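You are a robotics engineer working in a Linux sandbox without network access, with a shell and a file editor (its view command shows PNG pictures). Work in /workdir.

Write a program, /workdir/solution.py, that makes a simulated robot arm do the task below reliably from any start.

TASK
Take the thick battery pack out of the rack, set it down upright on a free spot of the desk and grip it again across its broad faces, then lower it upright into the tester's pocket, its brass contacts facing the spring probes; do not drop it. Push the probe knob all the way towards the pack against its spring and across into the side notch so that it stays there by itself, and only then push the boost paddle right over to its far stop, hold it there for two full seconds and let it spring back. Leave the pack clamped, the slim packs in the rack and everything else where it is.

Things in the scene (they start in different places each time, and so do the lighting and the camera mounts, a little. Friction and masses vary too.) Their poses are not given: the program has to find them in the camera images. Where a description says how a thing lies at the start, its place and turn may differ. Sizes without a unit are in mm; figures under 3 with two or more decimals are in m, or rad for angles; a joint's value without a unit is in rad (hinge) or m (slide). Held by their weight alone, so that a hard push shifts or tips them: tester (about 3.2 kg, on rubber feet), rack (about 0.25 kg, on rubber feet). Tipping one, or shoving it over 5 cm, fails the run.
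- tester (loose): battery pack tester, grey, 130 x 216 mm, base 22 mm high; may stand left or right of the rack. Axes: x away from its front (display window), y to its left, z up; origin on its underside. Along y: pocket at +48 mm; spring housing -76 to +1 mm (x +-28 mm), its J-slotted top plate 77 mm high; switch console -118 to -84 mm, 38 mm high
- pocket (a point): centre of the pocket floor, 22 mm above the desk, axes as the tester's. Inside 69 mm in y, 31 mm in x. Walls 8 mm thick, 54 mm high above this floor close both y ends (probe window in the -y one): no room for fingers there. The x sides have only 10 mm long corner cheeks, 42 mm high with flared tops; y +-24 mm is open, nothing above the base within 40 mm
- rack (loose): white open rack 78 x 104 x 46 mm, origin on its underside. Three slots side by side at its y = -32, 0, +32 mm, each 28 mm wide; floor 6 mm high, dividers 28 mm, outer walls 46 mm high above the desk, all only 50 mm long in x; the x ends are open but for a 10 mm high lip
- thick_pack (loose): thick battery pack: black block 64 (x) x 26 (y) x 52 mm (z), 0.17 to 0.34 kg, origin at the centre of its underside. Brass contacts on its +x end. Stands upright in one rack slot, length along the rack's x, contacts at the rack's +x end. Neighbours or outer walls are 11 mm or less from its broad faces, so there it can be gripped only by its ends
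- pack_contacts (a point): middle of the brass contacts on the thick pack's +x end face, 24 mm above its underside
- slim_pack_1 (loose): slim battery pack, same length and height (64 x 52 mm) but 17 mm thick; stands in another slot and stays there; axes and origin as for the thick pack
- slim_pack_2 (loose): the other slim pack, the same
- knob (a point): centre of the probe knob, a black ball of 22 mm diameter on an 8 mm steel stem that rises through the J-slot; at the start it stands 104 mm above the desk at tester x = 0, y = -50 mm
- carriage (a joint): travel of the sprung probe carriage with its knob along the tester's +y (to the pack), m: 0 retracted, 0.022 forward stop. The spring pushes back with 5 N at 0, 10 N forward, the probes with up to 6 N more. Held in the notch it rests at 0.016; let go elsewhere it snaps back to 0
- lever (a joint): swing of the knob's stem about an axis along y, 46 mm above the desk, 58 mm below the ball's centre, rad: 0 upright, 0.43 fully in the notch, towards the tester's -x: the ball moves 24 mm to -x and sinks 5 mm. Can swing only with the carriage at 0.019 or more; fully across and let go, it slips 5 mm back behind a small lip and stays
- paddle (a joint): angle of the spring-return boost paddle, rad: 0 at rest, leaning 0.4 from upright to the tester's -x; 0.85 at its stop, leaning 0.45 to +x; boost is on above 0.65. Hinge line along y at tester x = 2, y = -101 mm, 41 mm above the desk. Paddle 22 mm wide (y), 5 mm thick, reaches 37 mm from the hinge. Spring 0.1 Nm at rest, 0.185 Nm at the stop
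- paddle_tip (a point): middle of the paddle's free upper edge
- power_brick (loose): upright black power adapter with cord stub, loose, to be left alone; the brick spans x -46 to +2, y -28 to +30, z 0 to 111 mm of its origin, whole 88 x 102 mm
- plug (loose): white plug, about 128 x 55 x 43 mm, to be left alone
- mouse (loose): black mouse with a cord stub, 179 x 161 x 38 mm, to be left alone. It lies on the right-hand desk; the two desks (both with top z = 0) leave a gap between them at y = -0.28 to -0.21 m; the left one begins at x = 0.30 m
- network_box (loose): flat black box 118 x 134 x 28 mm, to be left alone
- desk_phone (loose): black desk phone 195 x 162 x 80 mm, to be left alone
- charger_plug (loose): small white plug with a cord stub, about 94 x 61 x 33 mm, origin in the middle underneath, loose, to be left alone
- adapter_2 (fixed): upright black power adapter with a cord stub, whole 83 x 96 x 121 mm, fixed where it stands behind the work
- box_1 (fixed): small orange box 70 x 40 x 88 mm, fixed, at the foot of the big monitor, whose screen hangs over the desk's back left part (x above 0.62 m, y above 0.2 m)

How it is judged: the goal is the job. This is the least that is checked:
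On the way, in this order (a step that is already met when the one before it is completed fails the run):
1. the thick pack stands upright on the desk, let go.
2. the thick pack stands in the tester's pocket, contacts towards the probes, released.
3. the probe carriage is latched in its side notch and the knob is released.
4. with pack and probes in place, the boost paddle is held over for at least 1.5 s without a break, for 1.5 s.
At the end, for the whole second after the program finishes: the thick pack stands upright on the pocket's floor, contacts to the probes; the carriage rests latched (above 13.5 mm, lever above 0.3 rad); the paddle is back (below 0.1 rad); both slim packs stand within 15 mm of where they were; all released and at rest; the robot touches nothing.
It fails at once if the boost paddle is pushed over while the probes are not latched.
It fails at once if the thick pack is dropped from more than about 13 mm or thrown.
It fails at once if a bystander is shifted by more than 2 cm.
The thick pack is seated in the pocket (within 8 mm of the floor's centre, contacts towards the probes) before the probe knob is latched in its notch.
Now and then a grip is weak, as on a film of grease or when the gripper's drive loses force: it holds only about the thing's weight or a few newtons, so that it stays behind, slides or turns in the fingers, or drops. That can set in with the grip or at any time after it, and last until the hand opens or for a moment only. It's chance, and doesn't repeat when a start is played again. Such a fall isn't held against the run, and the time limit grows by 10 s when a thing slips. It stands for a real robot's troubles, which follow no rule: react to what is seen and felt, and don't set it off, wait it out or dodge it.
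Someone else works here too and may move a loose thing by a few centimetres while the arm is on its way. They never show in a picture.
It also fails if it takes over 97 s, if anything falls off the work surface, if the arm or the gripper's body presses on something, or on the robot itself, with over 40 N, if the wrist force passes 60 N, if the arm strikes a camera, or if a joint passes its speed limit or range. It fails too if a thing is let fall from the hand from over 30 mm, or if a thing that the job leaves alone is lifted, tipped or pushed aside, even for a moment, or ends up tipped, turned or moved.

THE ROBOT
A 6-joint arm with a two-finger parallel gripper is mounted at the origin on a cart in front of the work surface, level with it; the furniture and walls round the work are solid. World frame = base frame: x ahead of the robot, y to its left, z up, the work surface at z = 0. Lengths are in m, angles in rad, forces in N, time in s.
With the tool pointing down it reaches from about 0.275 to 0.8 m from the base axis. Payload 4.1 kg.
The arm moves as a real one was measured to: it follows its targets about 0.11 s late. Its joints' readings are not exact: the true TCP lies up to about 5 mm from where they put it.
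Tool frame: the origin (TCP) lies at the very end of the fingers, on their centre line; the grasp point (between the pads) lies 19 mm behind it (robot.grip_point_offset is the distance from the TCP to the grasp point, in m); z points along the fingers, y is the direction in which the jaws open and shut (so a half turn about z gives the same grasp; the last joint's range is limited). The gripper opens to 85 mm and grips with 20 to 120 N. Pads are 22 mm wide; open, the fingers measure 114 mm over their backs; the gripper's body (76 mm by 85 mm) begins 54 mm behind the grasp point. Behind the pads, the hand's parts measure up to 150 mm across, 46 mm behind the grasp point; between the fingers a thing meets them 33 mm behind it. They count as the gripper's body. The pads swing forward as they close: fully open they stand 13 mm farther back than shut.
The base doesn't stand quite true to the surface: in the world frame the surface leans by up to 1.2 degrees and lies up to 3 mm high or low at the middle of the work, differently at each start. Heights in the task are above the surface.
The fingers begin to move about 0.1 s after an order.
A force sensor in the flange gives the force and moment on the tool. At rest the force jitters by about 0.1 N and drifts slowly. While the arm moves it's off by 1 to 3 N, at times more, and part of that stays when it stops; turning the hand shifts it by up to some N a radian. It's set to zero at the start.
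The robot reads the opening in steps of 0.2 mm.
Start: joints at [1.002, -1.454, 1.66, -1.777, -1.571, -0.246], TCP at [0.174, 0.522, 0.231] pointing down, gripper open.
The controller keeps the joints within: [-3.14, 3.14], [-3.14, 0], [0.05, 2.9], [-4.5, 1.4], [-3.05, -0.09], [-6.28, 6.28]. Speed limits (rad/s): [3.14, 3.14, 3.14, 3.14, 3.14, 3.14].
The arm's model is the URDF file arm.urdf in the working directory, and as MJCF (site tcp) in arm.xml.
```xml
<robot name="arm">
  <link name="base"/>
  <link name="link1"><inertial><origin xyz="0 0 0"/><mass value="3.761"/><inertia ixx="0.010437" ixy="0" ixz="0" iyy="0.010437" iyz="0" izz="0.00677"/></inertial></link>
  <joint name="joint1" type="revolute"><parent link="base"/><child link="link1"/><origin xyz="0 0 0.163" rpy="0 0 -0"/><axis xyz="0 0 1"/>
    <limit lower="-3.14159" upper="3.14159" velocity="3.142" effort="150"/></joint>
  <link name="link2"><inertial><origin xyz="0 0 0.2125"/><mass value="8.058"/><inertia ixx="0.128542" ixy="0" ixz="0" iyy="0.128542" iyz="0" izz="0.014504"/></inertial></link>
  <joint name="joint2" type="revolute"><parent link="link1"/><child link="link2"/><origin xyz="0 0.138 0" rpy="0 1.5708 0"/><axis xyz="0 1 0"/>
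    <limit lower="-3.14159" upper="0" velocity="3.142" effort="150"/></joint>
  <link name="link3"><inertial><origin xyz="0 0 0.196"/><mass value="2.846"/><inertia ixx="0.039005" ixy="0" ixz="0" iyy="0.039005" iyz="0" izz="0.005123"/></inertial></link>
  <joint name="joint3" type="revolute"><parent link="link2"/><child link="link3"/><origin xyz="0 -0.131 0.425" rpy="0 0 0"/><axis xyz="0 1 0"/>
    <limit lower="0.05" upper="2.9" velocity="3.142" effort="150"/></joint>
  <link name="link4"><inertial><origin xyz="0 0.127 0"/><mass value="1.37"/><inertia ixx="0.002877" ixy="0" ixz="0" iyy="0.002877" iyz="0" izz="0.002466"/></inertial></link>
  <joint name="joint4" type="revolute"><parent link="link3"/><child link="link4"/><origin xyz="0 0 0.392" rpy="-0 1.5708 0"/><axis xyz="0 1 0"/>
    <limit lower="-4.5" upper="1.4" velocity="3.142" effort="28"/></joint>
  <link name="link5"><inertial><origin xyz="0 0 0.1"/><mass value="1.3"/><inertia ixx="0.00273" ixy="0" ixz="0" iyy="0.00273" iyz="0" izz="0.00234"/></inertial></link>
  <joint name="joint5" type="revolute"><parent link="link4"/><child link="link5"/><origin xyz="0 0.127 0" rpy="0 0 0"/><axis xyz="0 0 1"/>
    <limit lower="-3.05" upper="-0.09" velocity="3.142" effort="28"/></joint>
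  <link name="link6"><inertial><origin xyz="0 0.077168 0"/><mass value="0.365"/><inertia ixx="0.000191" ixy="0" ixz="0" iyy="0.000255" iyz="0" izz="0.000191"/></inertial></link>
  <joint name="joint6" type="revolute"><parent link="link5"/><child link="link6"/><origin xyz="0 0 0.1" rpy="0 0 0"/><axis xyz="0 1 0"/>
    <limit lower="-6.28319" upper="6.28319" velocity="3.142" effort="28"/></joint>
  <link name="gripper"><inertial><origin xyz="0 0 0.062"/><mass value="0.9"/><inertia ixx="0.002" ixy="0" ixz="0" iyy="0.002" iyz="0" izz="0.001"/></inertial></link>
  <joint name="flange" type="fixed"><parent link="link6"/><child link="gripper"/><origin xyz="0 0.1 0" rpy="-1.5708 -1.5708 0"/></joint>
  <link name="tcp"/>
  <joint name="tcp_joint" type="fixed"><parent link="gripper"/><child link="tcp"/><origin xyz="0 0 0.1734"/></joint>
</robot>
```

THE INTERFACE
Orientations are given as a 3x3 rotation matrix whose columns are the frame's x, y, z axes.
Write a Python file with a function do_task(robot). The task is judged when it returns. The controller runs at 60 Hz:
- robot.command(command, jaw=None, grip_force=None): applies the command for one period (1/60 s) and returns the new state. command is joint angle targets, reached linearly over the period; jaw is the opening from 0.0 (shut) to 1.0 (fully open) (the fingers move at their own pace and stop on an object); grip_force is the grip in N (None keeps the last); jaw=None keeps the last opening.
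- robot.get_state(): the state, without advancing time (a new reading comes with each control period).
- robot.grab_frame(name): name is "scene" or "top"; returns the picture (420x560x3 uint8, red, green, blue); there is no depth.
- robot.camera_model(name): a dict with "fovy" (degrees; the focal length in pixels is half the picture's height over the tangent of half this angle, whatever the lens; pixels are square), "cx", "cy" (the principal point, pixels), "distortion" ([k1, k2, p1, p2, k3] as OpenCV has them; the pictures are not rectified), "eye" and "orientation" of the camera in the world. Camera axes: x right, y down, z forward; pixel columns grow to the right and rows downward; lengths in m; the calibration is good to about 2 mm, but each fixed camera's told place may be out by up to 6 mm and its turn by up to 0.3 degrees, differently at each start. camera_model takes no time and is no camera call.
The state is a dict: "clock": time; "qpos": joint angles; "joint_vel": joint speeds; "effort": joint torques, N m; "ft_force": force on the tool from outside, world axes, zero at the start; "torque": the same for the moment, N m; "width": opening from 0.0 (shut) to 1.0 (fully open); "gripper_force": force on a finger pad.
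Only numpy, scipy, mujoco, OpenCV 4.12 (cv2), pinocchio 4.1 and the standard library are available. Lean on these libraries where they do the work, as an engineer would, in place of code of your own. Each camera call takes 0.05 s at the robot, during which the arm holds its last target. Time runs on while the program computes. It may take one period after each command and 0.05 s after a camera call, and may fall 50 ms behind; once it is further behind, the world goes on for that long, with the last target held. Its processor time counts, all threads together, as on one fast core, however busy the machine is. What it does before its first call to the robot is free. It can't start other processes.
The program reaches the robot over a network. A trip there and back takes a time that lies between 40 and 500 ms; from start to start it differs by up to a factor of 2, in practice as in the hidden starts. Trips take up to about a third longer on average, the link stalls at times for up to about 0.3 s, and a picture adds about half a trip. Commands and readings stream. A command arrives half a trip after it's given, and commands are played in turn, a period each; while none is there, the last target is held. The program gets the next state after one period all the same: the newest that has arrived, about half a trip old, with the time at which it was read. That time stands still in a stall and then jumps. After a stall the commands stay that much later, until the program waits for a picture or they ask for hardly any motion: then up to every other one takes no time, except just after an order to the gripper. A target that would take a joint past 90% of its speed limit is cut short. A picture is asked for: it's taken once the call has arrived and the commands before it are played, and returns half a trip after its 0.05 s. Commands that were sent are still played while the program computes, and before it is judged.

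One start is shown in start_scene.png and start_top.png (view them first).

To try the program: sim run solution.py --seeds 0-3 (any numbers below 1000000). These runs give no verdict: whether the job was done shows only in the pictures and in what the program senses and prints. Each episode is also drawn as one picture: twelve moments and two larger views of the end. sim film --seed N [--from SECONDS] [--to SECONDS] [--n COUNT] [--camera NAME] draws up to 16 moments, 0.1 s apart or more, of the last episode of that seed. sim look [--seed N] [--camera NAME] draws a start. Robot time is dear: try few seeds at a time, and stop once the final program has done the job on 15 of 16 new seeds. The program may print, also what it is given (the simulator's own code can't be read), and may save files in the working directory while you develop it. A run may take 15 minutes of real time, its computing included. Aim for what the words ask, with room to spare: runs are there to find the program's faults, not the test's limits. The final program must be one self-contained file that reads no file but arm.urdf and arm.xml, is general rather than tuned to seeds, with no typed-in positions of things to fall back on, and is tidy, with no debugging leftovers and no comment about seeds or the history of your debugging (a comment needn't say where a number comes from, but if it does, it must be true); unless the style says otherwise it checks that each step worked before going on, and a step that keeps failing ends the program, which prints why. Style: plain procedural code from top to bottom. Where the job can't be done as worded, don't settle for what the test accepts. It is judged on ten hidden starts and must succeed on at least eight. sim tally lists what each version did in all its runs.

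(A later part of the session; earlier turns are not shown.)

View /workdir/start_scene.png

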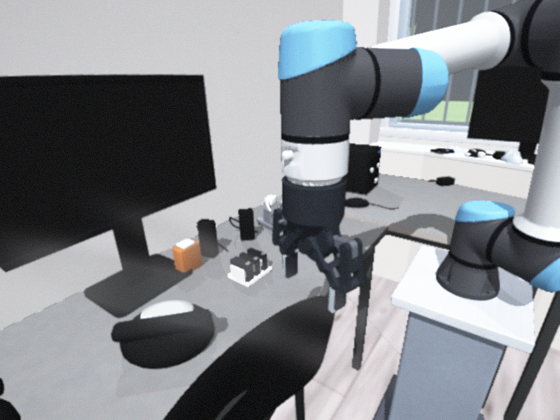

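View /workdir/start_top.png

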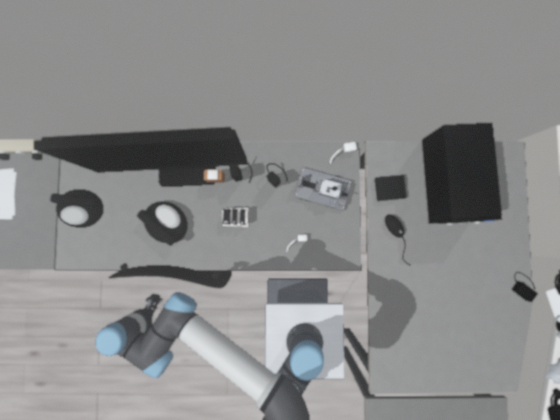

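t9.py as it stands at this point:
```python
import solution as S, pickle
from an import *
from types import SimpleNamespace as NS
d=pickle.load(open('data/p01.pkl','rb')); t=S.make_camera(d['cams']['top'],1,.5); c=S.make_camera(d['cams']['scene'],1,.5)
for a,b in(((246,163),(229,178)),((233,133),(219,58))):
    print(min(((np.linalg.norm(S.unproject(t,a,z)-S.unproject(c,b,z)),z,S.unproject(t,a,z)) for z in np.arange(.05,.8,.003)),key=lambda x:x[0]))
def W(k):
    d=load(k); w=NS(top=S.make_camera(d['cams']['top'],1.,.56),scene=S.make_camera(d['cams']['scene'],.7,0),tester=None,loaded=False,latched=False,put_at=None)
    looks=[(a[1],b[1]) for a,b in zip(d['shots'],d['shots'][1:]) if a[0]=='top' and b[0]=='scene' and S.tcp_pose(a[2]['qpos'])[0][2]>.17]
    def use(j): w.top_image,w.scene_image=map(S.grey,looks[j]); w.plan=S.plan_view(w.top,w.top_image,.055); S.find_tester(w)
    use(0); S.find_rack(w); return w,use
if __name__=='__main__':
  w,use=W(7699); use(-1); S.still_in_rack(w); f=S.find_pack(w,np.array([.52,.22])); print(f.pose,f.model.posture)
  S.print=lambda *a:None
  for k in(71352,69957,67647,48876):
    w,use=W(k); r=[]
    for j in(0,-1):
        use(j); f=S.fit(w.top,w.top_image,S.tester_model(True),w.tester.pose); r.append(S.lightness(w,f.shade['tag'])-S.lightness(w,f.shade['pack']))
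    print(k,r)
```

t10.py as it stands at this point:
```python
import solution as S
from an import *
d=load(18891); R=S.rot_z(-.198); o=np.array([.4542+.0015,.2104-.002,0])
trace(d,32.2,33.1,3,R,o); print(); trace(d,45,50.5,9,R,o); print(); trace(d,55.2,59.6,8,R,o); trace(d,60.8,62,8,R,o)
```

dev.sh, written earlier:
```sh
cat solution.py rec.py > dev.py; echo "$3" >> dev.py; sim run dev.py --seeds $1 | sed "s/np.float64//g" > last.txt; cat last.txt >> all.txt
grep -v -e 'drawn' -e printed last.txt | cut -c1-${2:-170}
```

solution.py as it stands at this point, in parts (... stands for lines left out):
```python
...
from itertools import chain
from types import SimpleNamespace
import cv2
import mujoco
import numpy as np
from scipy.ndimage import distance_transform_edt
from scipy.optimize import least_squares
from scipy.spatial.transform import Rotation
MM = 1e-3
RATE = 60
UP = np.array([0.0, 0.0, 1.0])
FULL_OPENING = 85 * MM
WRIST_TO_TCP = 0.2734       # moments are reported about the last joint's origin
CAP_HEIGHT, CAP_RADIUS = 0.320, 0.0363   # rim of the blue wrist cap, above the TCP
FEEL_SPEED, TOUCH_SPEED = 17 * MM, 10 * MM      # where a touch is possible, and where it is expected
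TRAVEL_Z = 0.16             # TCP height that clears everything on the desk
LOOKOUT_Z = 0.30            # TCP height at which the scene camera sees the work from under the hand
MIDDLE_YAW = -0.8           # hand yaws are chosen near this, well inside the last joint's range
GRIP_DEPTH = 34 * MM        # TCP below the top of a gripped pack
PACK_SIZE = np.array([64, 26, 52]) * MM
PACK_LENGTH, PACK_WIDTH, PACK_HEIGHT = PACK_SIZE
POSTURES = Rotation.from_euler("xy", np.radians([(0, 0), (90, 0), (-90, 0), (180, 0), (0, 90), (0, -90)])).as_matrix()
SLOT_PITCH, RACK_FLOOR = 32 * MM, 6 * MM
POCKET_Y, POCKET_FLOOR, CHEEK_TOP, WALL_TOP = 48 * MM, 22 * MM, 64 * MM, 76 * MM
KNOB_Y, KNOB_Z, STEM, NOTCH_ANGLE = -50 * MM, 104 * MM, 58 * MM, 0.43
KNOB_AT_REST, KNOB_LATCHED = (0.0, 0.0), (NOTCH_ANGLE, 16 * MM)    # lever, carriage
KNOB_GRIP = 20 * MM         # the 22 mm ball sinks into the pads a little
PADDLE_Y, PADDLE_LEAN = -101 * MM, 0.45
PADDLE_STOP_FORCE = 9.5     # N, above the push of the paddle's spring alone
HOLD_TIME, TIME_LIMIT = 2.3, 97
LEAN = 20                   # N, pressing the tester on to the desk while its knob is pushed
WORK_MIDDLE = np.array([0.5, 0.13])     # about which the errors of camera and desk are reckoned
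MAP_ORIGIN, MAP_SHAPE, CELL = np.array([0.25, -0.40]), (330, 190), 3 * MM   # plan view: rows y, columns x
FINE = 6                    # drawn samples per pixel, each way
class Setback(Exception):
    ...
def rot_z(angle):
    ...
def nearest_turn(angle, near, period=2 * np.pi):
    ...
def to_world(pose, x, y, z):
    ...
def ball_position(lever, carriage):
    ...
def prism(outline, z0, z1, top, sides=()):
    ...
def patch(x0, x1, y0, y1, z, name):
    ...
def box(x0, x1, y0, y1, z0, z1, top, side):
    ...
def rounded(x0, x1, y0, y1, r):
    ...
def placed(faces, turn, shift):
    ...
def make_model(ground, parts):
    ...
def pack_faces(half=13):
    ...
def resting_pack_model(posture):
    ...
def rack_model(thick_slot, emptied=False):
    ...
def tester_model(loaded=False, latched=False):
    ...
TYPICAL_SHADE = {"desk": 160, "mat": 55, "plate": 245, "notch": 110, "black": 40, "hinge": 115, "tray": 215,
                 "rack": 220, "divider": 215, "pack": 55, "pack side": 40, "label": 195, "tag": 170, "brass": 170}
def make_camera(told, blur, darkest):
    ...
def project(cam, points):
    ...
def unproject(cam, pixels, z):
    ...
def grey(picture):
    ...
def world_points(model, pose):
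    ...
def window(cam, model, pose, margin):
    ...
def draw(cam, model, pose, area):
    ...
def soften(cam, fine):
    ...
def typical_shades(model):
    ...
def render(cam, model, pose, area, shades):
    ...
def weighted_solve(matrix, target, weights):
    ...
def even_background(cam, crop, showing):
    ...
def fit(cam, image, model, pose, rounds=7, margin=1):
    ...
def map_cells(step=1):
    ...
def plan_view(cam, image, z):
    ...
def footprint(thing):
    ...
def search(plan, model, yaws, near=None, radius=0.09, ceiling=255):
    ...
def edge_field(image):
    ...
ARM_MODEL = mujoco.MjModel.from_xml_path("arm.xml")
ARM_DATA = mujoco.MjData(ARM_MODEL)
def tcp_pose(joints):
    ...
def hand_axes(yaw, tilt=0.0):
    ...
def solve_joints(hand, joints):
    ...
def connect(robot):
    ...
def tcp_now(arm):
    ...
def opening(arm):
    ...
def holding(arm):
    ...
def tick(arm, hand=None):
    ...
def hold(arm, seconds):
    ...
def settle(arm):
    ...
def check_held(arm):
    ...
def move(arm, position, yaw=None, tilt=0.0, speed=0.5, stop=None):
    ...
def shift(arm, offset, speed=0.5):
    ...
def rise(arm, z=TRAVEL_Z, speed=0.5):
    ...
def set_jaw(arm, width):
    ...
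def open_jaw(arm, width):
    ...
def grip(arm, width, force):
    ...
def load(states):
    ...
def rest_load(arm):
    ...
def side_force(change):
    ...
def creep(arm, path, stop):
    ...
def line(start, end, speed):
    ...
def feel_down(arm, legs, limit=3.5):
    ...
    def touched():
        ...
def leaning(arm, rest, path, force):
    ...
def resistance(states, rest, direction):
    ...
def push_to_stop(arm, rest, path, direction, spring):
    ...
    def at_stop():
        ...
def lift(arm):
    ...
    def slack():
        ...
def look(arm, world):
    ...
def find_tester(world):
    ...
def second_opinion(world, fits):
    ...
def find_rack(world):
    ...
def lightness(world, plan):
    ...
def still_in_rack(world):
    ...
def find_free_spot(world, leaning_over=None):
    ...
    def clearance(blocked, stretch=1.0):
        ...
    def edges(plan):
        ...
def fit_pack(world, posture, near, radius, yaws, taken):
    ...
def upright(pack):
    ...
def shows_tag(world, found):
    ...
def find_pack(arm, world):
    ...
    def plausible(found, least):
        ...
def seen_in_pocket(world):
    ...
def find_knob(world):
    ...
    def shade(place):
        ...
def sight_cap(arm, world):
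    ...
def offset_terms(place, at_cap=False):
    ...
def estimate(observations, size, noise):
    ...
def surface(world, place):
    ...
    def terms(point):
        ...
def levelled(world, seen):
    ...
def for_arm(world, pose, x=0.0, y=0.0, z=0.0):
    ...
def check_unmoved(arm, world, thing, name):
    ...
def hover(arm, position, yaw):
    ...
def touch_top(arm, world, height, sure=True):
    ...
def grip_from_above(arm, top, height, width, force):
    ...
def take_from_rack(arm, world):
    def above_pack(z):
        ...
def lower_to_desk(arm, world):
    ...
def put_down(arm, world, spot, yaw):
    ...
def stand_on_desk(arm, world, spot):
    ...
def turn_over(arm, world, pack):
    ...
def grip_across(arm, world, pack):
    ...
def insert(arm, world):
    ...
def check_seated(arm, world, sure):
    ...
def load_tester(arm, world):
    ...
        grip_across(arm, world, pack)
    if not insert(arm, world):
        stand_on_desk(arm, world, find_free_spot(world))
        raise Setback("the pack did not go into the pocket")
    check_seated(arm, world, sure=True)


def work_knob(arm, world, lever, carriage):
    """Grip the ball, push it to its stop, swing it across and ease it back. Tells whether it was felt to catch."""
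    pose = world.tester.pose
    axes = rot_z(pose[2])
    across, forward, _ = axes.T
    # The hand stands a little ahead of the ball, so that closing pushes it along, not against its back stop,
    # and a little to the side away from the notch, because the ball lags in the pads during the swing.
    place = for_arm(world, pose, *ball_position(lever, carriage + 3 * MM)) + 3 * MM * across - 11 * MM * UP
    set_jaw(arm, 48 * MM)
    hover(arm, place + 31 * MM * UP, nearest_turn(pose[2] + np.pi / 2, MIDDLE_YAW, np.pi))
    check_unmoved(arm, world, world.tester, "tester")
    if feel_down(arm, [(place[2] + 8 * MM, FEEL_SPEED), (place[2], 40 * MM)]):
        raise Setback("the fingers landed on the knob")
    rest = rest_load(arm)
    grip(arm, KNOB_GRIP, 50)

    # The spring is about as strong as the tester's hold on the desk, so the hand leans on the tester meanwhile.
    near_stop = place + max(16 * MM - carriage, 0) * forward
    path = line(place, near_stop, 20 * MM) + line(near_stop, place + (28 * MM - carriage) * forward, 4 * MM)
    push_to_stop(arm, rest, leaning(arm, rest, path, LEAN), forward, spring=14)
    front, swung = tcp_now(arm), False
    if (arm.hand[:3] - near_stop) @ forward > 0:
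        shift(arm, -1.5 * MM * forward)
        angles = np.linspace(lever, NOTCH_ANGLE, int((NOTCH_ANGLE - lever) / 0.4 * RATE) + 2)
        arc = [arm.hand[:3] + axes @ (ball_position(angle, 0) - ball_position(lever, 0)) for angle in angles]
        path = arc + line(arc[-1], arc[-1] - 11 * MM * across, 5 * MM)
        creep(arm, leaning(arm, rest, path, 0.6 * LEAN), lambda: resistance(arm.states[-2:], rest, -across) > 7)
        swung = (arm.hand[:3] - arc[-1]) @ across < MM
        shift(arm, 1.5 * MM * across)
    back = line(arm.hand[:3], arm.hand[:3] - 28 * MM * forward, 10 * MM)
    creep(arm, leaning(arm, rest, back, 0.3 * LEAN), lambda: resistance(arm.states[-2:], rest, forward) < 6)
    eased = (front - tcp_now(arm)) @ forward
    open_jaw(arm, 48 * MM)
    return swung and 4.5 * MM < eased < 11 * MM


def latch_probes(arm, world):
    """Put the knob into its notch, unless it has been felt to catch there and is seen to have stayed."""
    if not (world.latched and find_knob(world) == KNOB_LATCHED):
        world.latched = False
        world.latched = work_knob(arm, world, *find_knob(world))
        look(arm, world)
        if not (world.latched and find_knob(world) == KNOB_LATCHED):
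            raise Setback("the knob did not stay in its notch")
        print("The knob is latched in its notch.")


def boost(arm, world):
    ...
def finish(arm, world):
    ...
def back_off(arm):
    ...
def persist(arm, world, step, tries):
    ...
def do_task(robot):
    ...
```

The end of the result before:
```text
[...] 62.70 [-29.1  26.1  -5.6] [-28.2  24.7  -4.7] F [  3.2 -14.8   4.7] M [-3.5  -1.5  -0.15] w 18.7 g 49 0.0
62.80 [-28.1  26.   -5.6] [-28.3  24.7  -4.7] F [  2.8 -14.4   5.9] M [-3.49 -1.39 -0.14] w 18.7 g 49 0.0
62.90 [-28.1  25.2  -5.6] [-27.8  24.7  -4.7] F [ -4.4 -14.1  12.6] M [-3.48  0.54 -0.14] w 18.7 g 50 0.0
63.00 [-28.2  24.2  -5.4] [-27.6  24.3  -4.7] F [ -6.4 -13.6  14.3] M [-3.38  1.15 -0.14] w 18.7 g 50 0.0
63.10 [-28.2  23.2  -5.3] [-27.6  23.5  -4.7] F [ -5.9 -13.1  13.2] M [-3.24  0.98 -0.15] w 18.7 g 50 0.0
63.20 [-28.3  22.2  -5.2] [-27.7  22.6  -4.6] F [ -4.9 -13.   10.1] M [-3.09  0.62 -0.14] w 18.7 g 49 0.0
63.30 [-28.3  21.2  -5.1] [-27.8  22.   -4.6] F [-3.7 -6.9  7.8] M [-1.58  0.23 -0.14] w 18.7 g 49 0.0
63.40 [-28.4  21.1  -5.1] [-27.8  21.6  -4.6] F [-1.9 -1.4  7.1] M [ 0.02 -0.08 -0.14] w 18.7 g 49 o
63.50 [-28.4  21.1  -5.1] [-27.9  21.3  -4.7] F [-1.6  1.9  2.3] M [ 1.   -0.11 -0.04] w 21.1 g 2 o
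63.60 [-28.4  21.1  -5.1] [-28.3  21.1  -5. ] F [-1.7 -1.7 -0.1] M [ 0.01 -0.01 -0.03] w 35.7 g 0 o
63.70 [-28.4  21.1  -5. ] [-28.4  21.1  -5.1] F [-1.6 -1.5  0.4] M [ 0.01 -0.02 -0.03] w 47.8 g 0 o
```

```bash
cd /workdir && python - <<'EOF'
s=open('solution.py').read()
i=s.index("def work_knob"); j=s.index("def latch_probes")
s=s[:i]+'''def work_knob(arm, world, lever, carriage):
    """Grip the ball, push it to its stop, swing it across and ease it back. Tells whether it was felt to catch.

    The spring is about as strong as the tester's hold on the desk, so the hand leans on the tester meanwhile.
    """
    pose = world.tester.pose
    axes = rot_z(pose[2])
    across, forward, _ = axes.T
    # The hand stands a little ahead of the ball, so that closing pushes it along, not against its back stop,
    # and a little to the side away from the notch, because the ball lags in the pads during the swing.
    place = for_arm(world, pose, *ball_position(lever, carriage + 3 * MM)) + 3 * MM * across - 11 * MM * UP
    set_jaw(arm, 48 * MM)
    hover(arm, place + 31 * MM * UP, nearest_turn(pose[2] + np.pi / 2, MIDDLE_YAW, np.pi))
    check_unmoved(arm, world, world.tester, "tester")
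    if feel_down(arm, [(place[2] + 8 * MM, FEEL_SPEED), (place[2], 40 * MM)]):
        raise Setback("the fingers landed on the knob")
    rest = rest_load(arm)
    grip(arm, KNOB_GRIP, 50)

    def swing(first, last, rate, limit):
        angles = np.linspace(first, last, int((last - first) / rate * RATE) + 2)
        arc = [arm.hand[:3] + axes @ (ball_position(angle, 0) - ball_position(first, 0)) for angle in angles]
        return creep(arm, leaning(arm, rest, arc, 0.8 * LEAN), lambda: resistance(arm.states[-2:], rest, -across) > limit)

    near_stop = place + max(16 * MM - carriage, 0) * forward
    path = line(place, near_stop, 20 * MM) + line(near_stop, place + (28 * MM - carriage) * forward, 4 * MM)
    push_to_stop(arm, rest, leaning(arm, rest, path, LEAN), forward, spring=14)
    front, swung = tcp_now(arm), False
    if (arm.hand[:3] - near_stop) @ forward > 0:
        shift(arm, -1.5 * MM * forward)
        swung = not swing(lever, NOTCH_ANGLE + 0.02, 0.4, limit=9)
    if swung:
        swing(NOTCH_ANGLE + 0.02, NOTCH_ANGLE + 0.2, 0.09, limit=3.5)
        shift(arm, 0.8 * MM * across)
    back = line(arm.hand[:3], arm.hand[:3] - 28 * MM * forward, 10 * MM)
    creep(arm, leaning(arm, rest, back, 0.5 * LEAN), lambda: resistance(arm.states[-2:], rest, forward) < 6)
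    eased = (front - tcp_now(arm)) @ forward
    open_jaw(arm, 48 * MM)
    return swung and eased < 12 * MM


'''+s[j:]
open('solution.py','w').write(s)
EOF
cat > t10.py <<'EOF'
from t9 import *
for k in (20610,48876,83342,83467,18891,7699):
    w,use=W(k); w.loaded=True
    for j in range(-3,0):
      for lat in (True,):
        w.latched=lat; use(j)
        best=None
        xs=np.arange(-34,10,1.); ys=np.arange(-56,-20,1.)
        G=np.array([[cv2.getRectSubPix(w.top_image,(4,4),tuple(S.project(w.top,S.to_world(w.tester.pose,x/1e3,y/1e3,.099 if x<-12 else .103))[0])).mean() for x in xs] for y in ys])
        i=np.unravel_index(G.argmin(),G.shape); print(k,j,round(w.tester.explained,2),xs[i[1]],ys[i[0]],round(G.min()))
EOF
python t10.py; sh dev.sh 16,2 | grep -v -e "feel_down None"
```

```text
(np.float64(0.009658249346102753), np.float64(0.19400000000000012), array([[0.6902, 0.223 , 0.194 ]]))
(np.float64(0.0177004753975347), np.float64(0.5210000000000005), array([[0.7162, 0.2245, 0.521 ]]))
20610 -3 0.76 -29.0 -35.0 89
20610 -2 0.92 -24.0 -35.0 97
20610 -1 0.92 -24.0 -35.0 97
48876 -3 0.84 -26.0 -36.0 93
48876 -2 0.84 -26.0 -36.0 93
48876 -1 0.91 -26.0 -36.0 96
83342 -3 0.77 -1.0 -47.0 120
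83342 -2 0.82 -25.0 -32.0 96
83342 -1 0.82 -25.0 -32.0 97
83467 -3 0.71 0.0 -50.0 108
83467 -2 0.87 -26.0 -35.0 90
83467 -1 0.88 -26.0 -34.0 91
18891 -3 0.78 -1.0 -51.0 105
18891 -2 0.79 -27.0 -35.0 78
18891 -1 0.79 -27.0 -35.0 78
7699 -3 0.81 2.0 -50.0 112
7699 -2 0.92 -25.0 -34.0 105
7699 -1 0.82 -25.0 -34.0 108
seed 16: ran (67.92 s, 0.75 s of it while the program computed)
  peaks (forces smoothed over 0.04 s; joint_speed as a share of its limit): {'wrist_N': 32.26, 'joint_speed': 0.68}; upsets: ['tester was moved 20 mm at 3.2 s']
      1.8 find_tester (array([ 0.548 ,  0.222 , -0.1095]), (0.93))
      2.2 still_in_rack (True, array([ 0.5399, -0.0194,  0.6481]), 0, (0.97))
      2.2 find_free_spot [ 0.391 -0.067]
      6.3 creep (True, array([ 0.5427, -0.0185,  0.0622]))
      6.6 feel_down ((0.0641), array([-6.5072,  0.4488, 19.3026,  0.1042,  1.7782, -0.002 ]))
      8.6 creep (False, array([ 0.5427, -0.0185,  0.0481]))
     15.8 creep (True, array([ 0.391 , -0.067 ,  0.0226]))
     16.1 feel_down ((0.0243), array([-4.1722,  4.1207, 25.2962,  0.4308,  1.2664, -0.1219]))
     18.4 find_tester (array([ 0.5668,  0.2182, -0.103 ]), (0.75))
     18.5 still_in_rack (False, array([ 0.5397, -0.0194,  0.6422]), 0, (0.97))
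     18.5 find_pack (array([ 0.3874, -0.0701, -1.7424]), (0.96), array([0., 0., 1.]))
     22.8 creep (True, array([ 0.391 , -0.067 ,  0.0559]))
     23.1 feel_down ((0.0578), array([-6.582 ,  5.3375, 28.6638,  1.4027,  1.8612, -0.0115]))
     24.8 creep (False, array([ 0.391 , -0.067 ,  0.0497]))
     36.3 creep (True, array([0.5755, 0.2667, 0.0428]))
     36.5 feel_down ((0.0444), array([-2.8893, -0.7243, 14.6692, -0.1666,  1.0774,  0.0219]))
     39.3 creep (True, array([0.5755, 0.2667, 0.0765]))
     39.6 feel_down ((0.0783), array([-3.8529, -1.1674, 13.1469, -0.4299,  1.0486, -0.004 ]))
     39.8 The pack is seated in the pocket.
     39.8 find_knob (0.0, 0.0)
     43.6 creep (False, array([0.5685, 0.1722, 0.0977]))
     47.0 creep (True, array([0.5709, 0.1958, 0.0958]))
     48.5 creep (False, array([0.5457, 0.1969, 0.0904]))
     50.4 creep (True, array([0.5375, 0.1977, 0.0861]))
     51.5 creep (True, array([0.5374, 0.1884, 0.0873]))
     51.9 work_knob True
     53.9 find_tester (array([ 0.5656,  0.2179, -0.0911]), (0.85))
     53.9 find_knob (0.43, 0.016)
     53.9 The knob is latched in its notch.
     53.9 find_knob (0.43, 0.016)
     57.2 creep (False, array([0.5261, 0.1219, 0.074 ]))
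     58.5 creep (False, array([0.552 , 0.1195, 0.073 ]))
     61.3 creep (True, array([0.5608, 0.1187, 0.0662]))
     64.5 The paddle was held at its stop for 2.3 s, with at least 17 N.
     66.5 find_tester (array([ 0.5654,  0.2179, -0.0882]), (0.85))
     66.5 find_knob (0.43, 0.016)
     66.5 Done after 67 s.
    data/r20610.pkl
seed 2: ran (68.67 s, 0.67 s of it while the program computed)
  peaks (forces smoothed over 0.04 s; joint_speed as a share of its limit): {'wrist_N': 28.82, 'joint_speed': 0.68}; upsets: ['tester was moved 19 mm at 26.1 s']
      1.7 find_tester (array([ 0.4511, -0.0589, -0.2846]), (0.89))
      2.0 still_in_rack (True, array([ 0.4911,  0.2177, -0.7174]), 1, (0.86))
      2.0 find_free_spot [0.595 0.098]
      5.5 creep (True, array([0.5093, 0.2374, 0.06  ]))
      5.8 feel_down ((0.0618), array([-5.5382, -0.0261, 15.4416,  0.0509,  1.3042, -0.0117]))
      7.7 creep (False, array([0.5093, 0.2374, 0.0458]))
     14.0 creep (True, array([0.595 , 0.098 , 0.0191]))
     14.3 feel_down ((0.0206), array([-2.1072, -0.4328, 13.1802,  0.237 ,  0.7308,  0.0692]))
     16.7 find_tester (array([ 0.451 , -0.059 , -0.2829]), (0.89))
     16.8 still_in_rack (False, array([ 0.491 ,  0.2174, -0.7188]), 1, (0.87))
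     16.8 find_pack (array([ 0.5987,  0.0996, -1.8628]), (0.98), array([0., 0., 1.]))
     21.2 creep (True, array([0.5948, 0.0981, 0.0524]))
     21.4 feel_down ((0.0541), array([-3.6798, -0.2039, 13.1114, -0.0839,  0.9384,  0.005 ]))
     23.2 creep (False, array([0.5948, 0.0981, 0.046 ]))
     27.1 Setback in load_tester at 27 s: the tester has been moved.
     29.1 find_tester (array([ 0.4676, -0.0679, -0.2826]), (0.79))
     33.7 creep (True, array([ 0.4772, -0.0234,  0.0914]))
     34.0 feel_down ((0.0933), array([-3.6368, -0.3324, 13.6267,  0.3517,  0.8289,  0.0931]))
     38.9 creep (True, array([ 0.4764, -0.0262,  0.0379]))
     39.1 feel_down ((0.0396), array([-4.1601,  1.3847, 20.6246,  0.3642,  1.2999, -0.0054]))
     42.0 creep (True, array([ 0.4764, -0.0262,  0.0717]))
     42.2 feel_down ((0.0734), array([-4.6738,  1.5841, 18.3996,  0.4965,  1.2631,  0.0061]))
     42.4 The pack is seated in the pocket.
     42.4 find_knob (0.0, 0.0)
     46.2 creep (False, array([ 0.4536, -0.1153,  0.0917]))
     48.7 creep (True, array([ 0.4593, -0.0957,  0.0907]))
     50.3 creep (False, array([ 0.4346, -0.0901,  0.0853]))
     52.1 creep (True, array([ 0.4267, -0.0878,  0.0813]))
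     53.2 creep (True, array([ 0.4249, -0.0968,  0.0823]))
     53.6 work_knob True
     55.4 find_tester (array([ 0.4677, -0.0684, -0.2785]), (0.82))
     55.4 find_knob (0.43, 0.016)
     55.4 The knob is latched in its notch.
     55.4 find_knob (0.43, 0.016)
     58.6 creep (False, array([ 0.4035, -0.1575,  0.067 ]))
     60.0 creep (False, array([ 0.4285, -0.1646,  0.066 ]))
     62.3 creep (True, array([ 0.4357, -0.1667,  0.0603]))
     65.4 The paddle was held at its stop for 2.3 s, with at least 18 N.
     67.2 find_tester (array([ 0.4678, -0.0687, -0.2842]), (0.84))
     67.2 find_knob (0.43, 0.016)
     67.2 Done after 67 s.
    data/r48876.pkl
2 run
```

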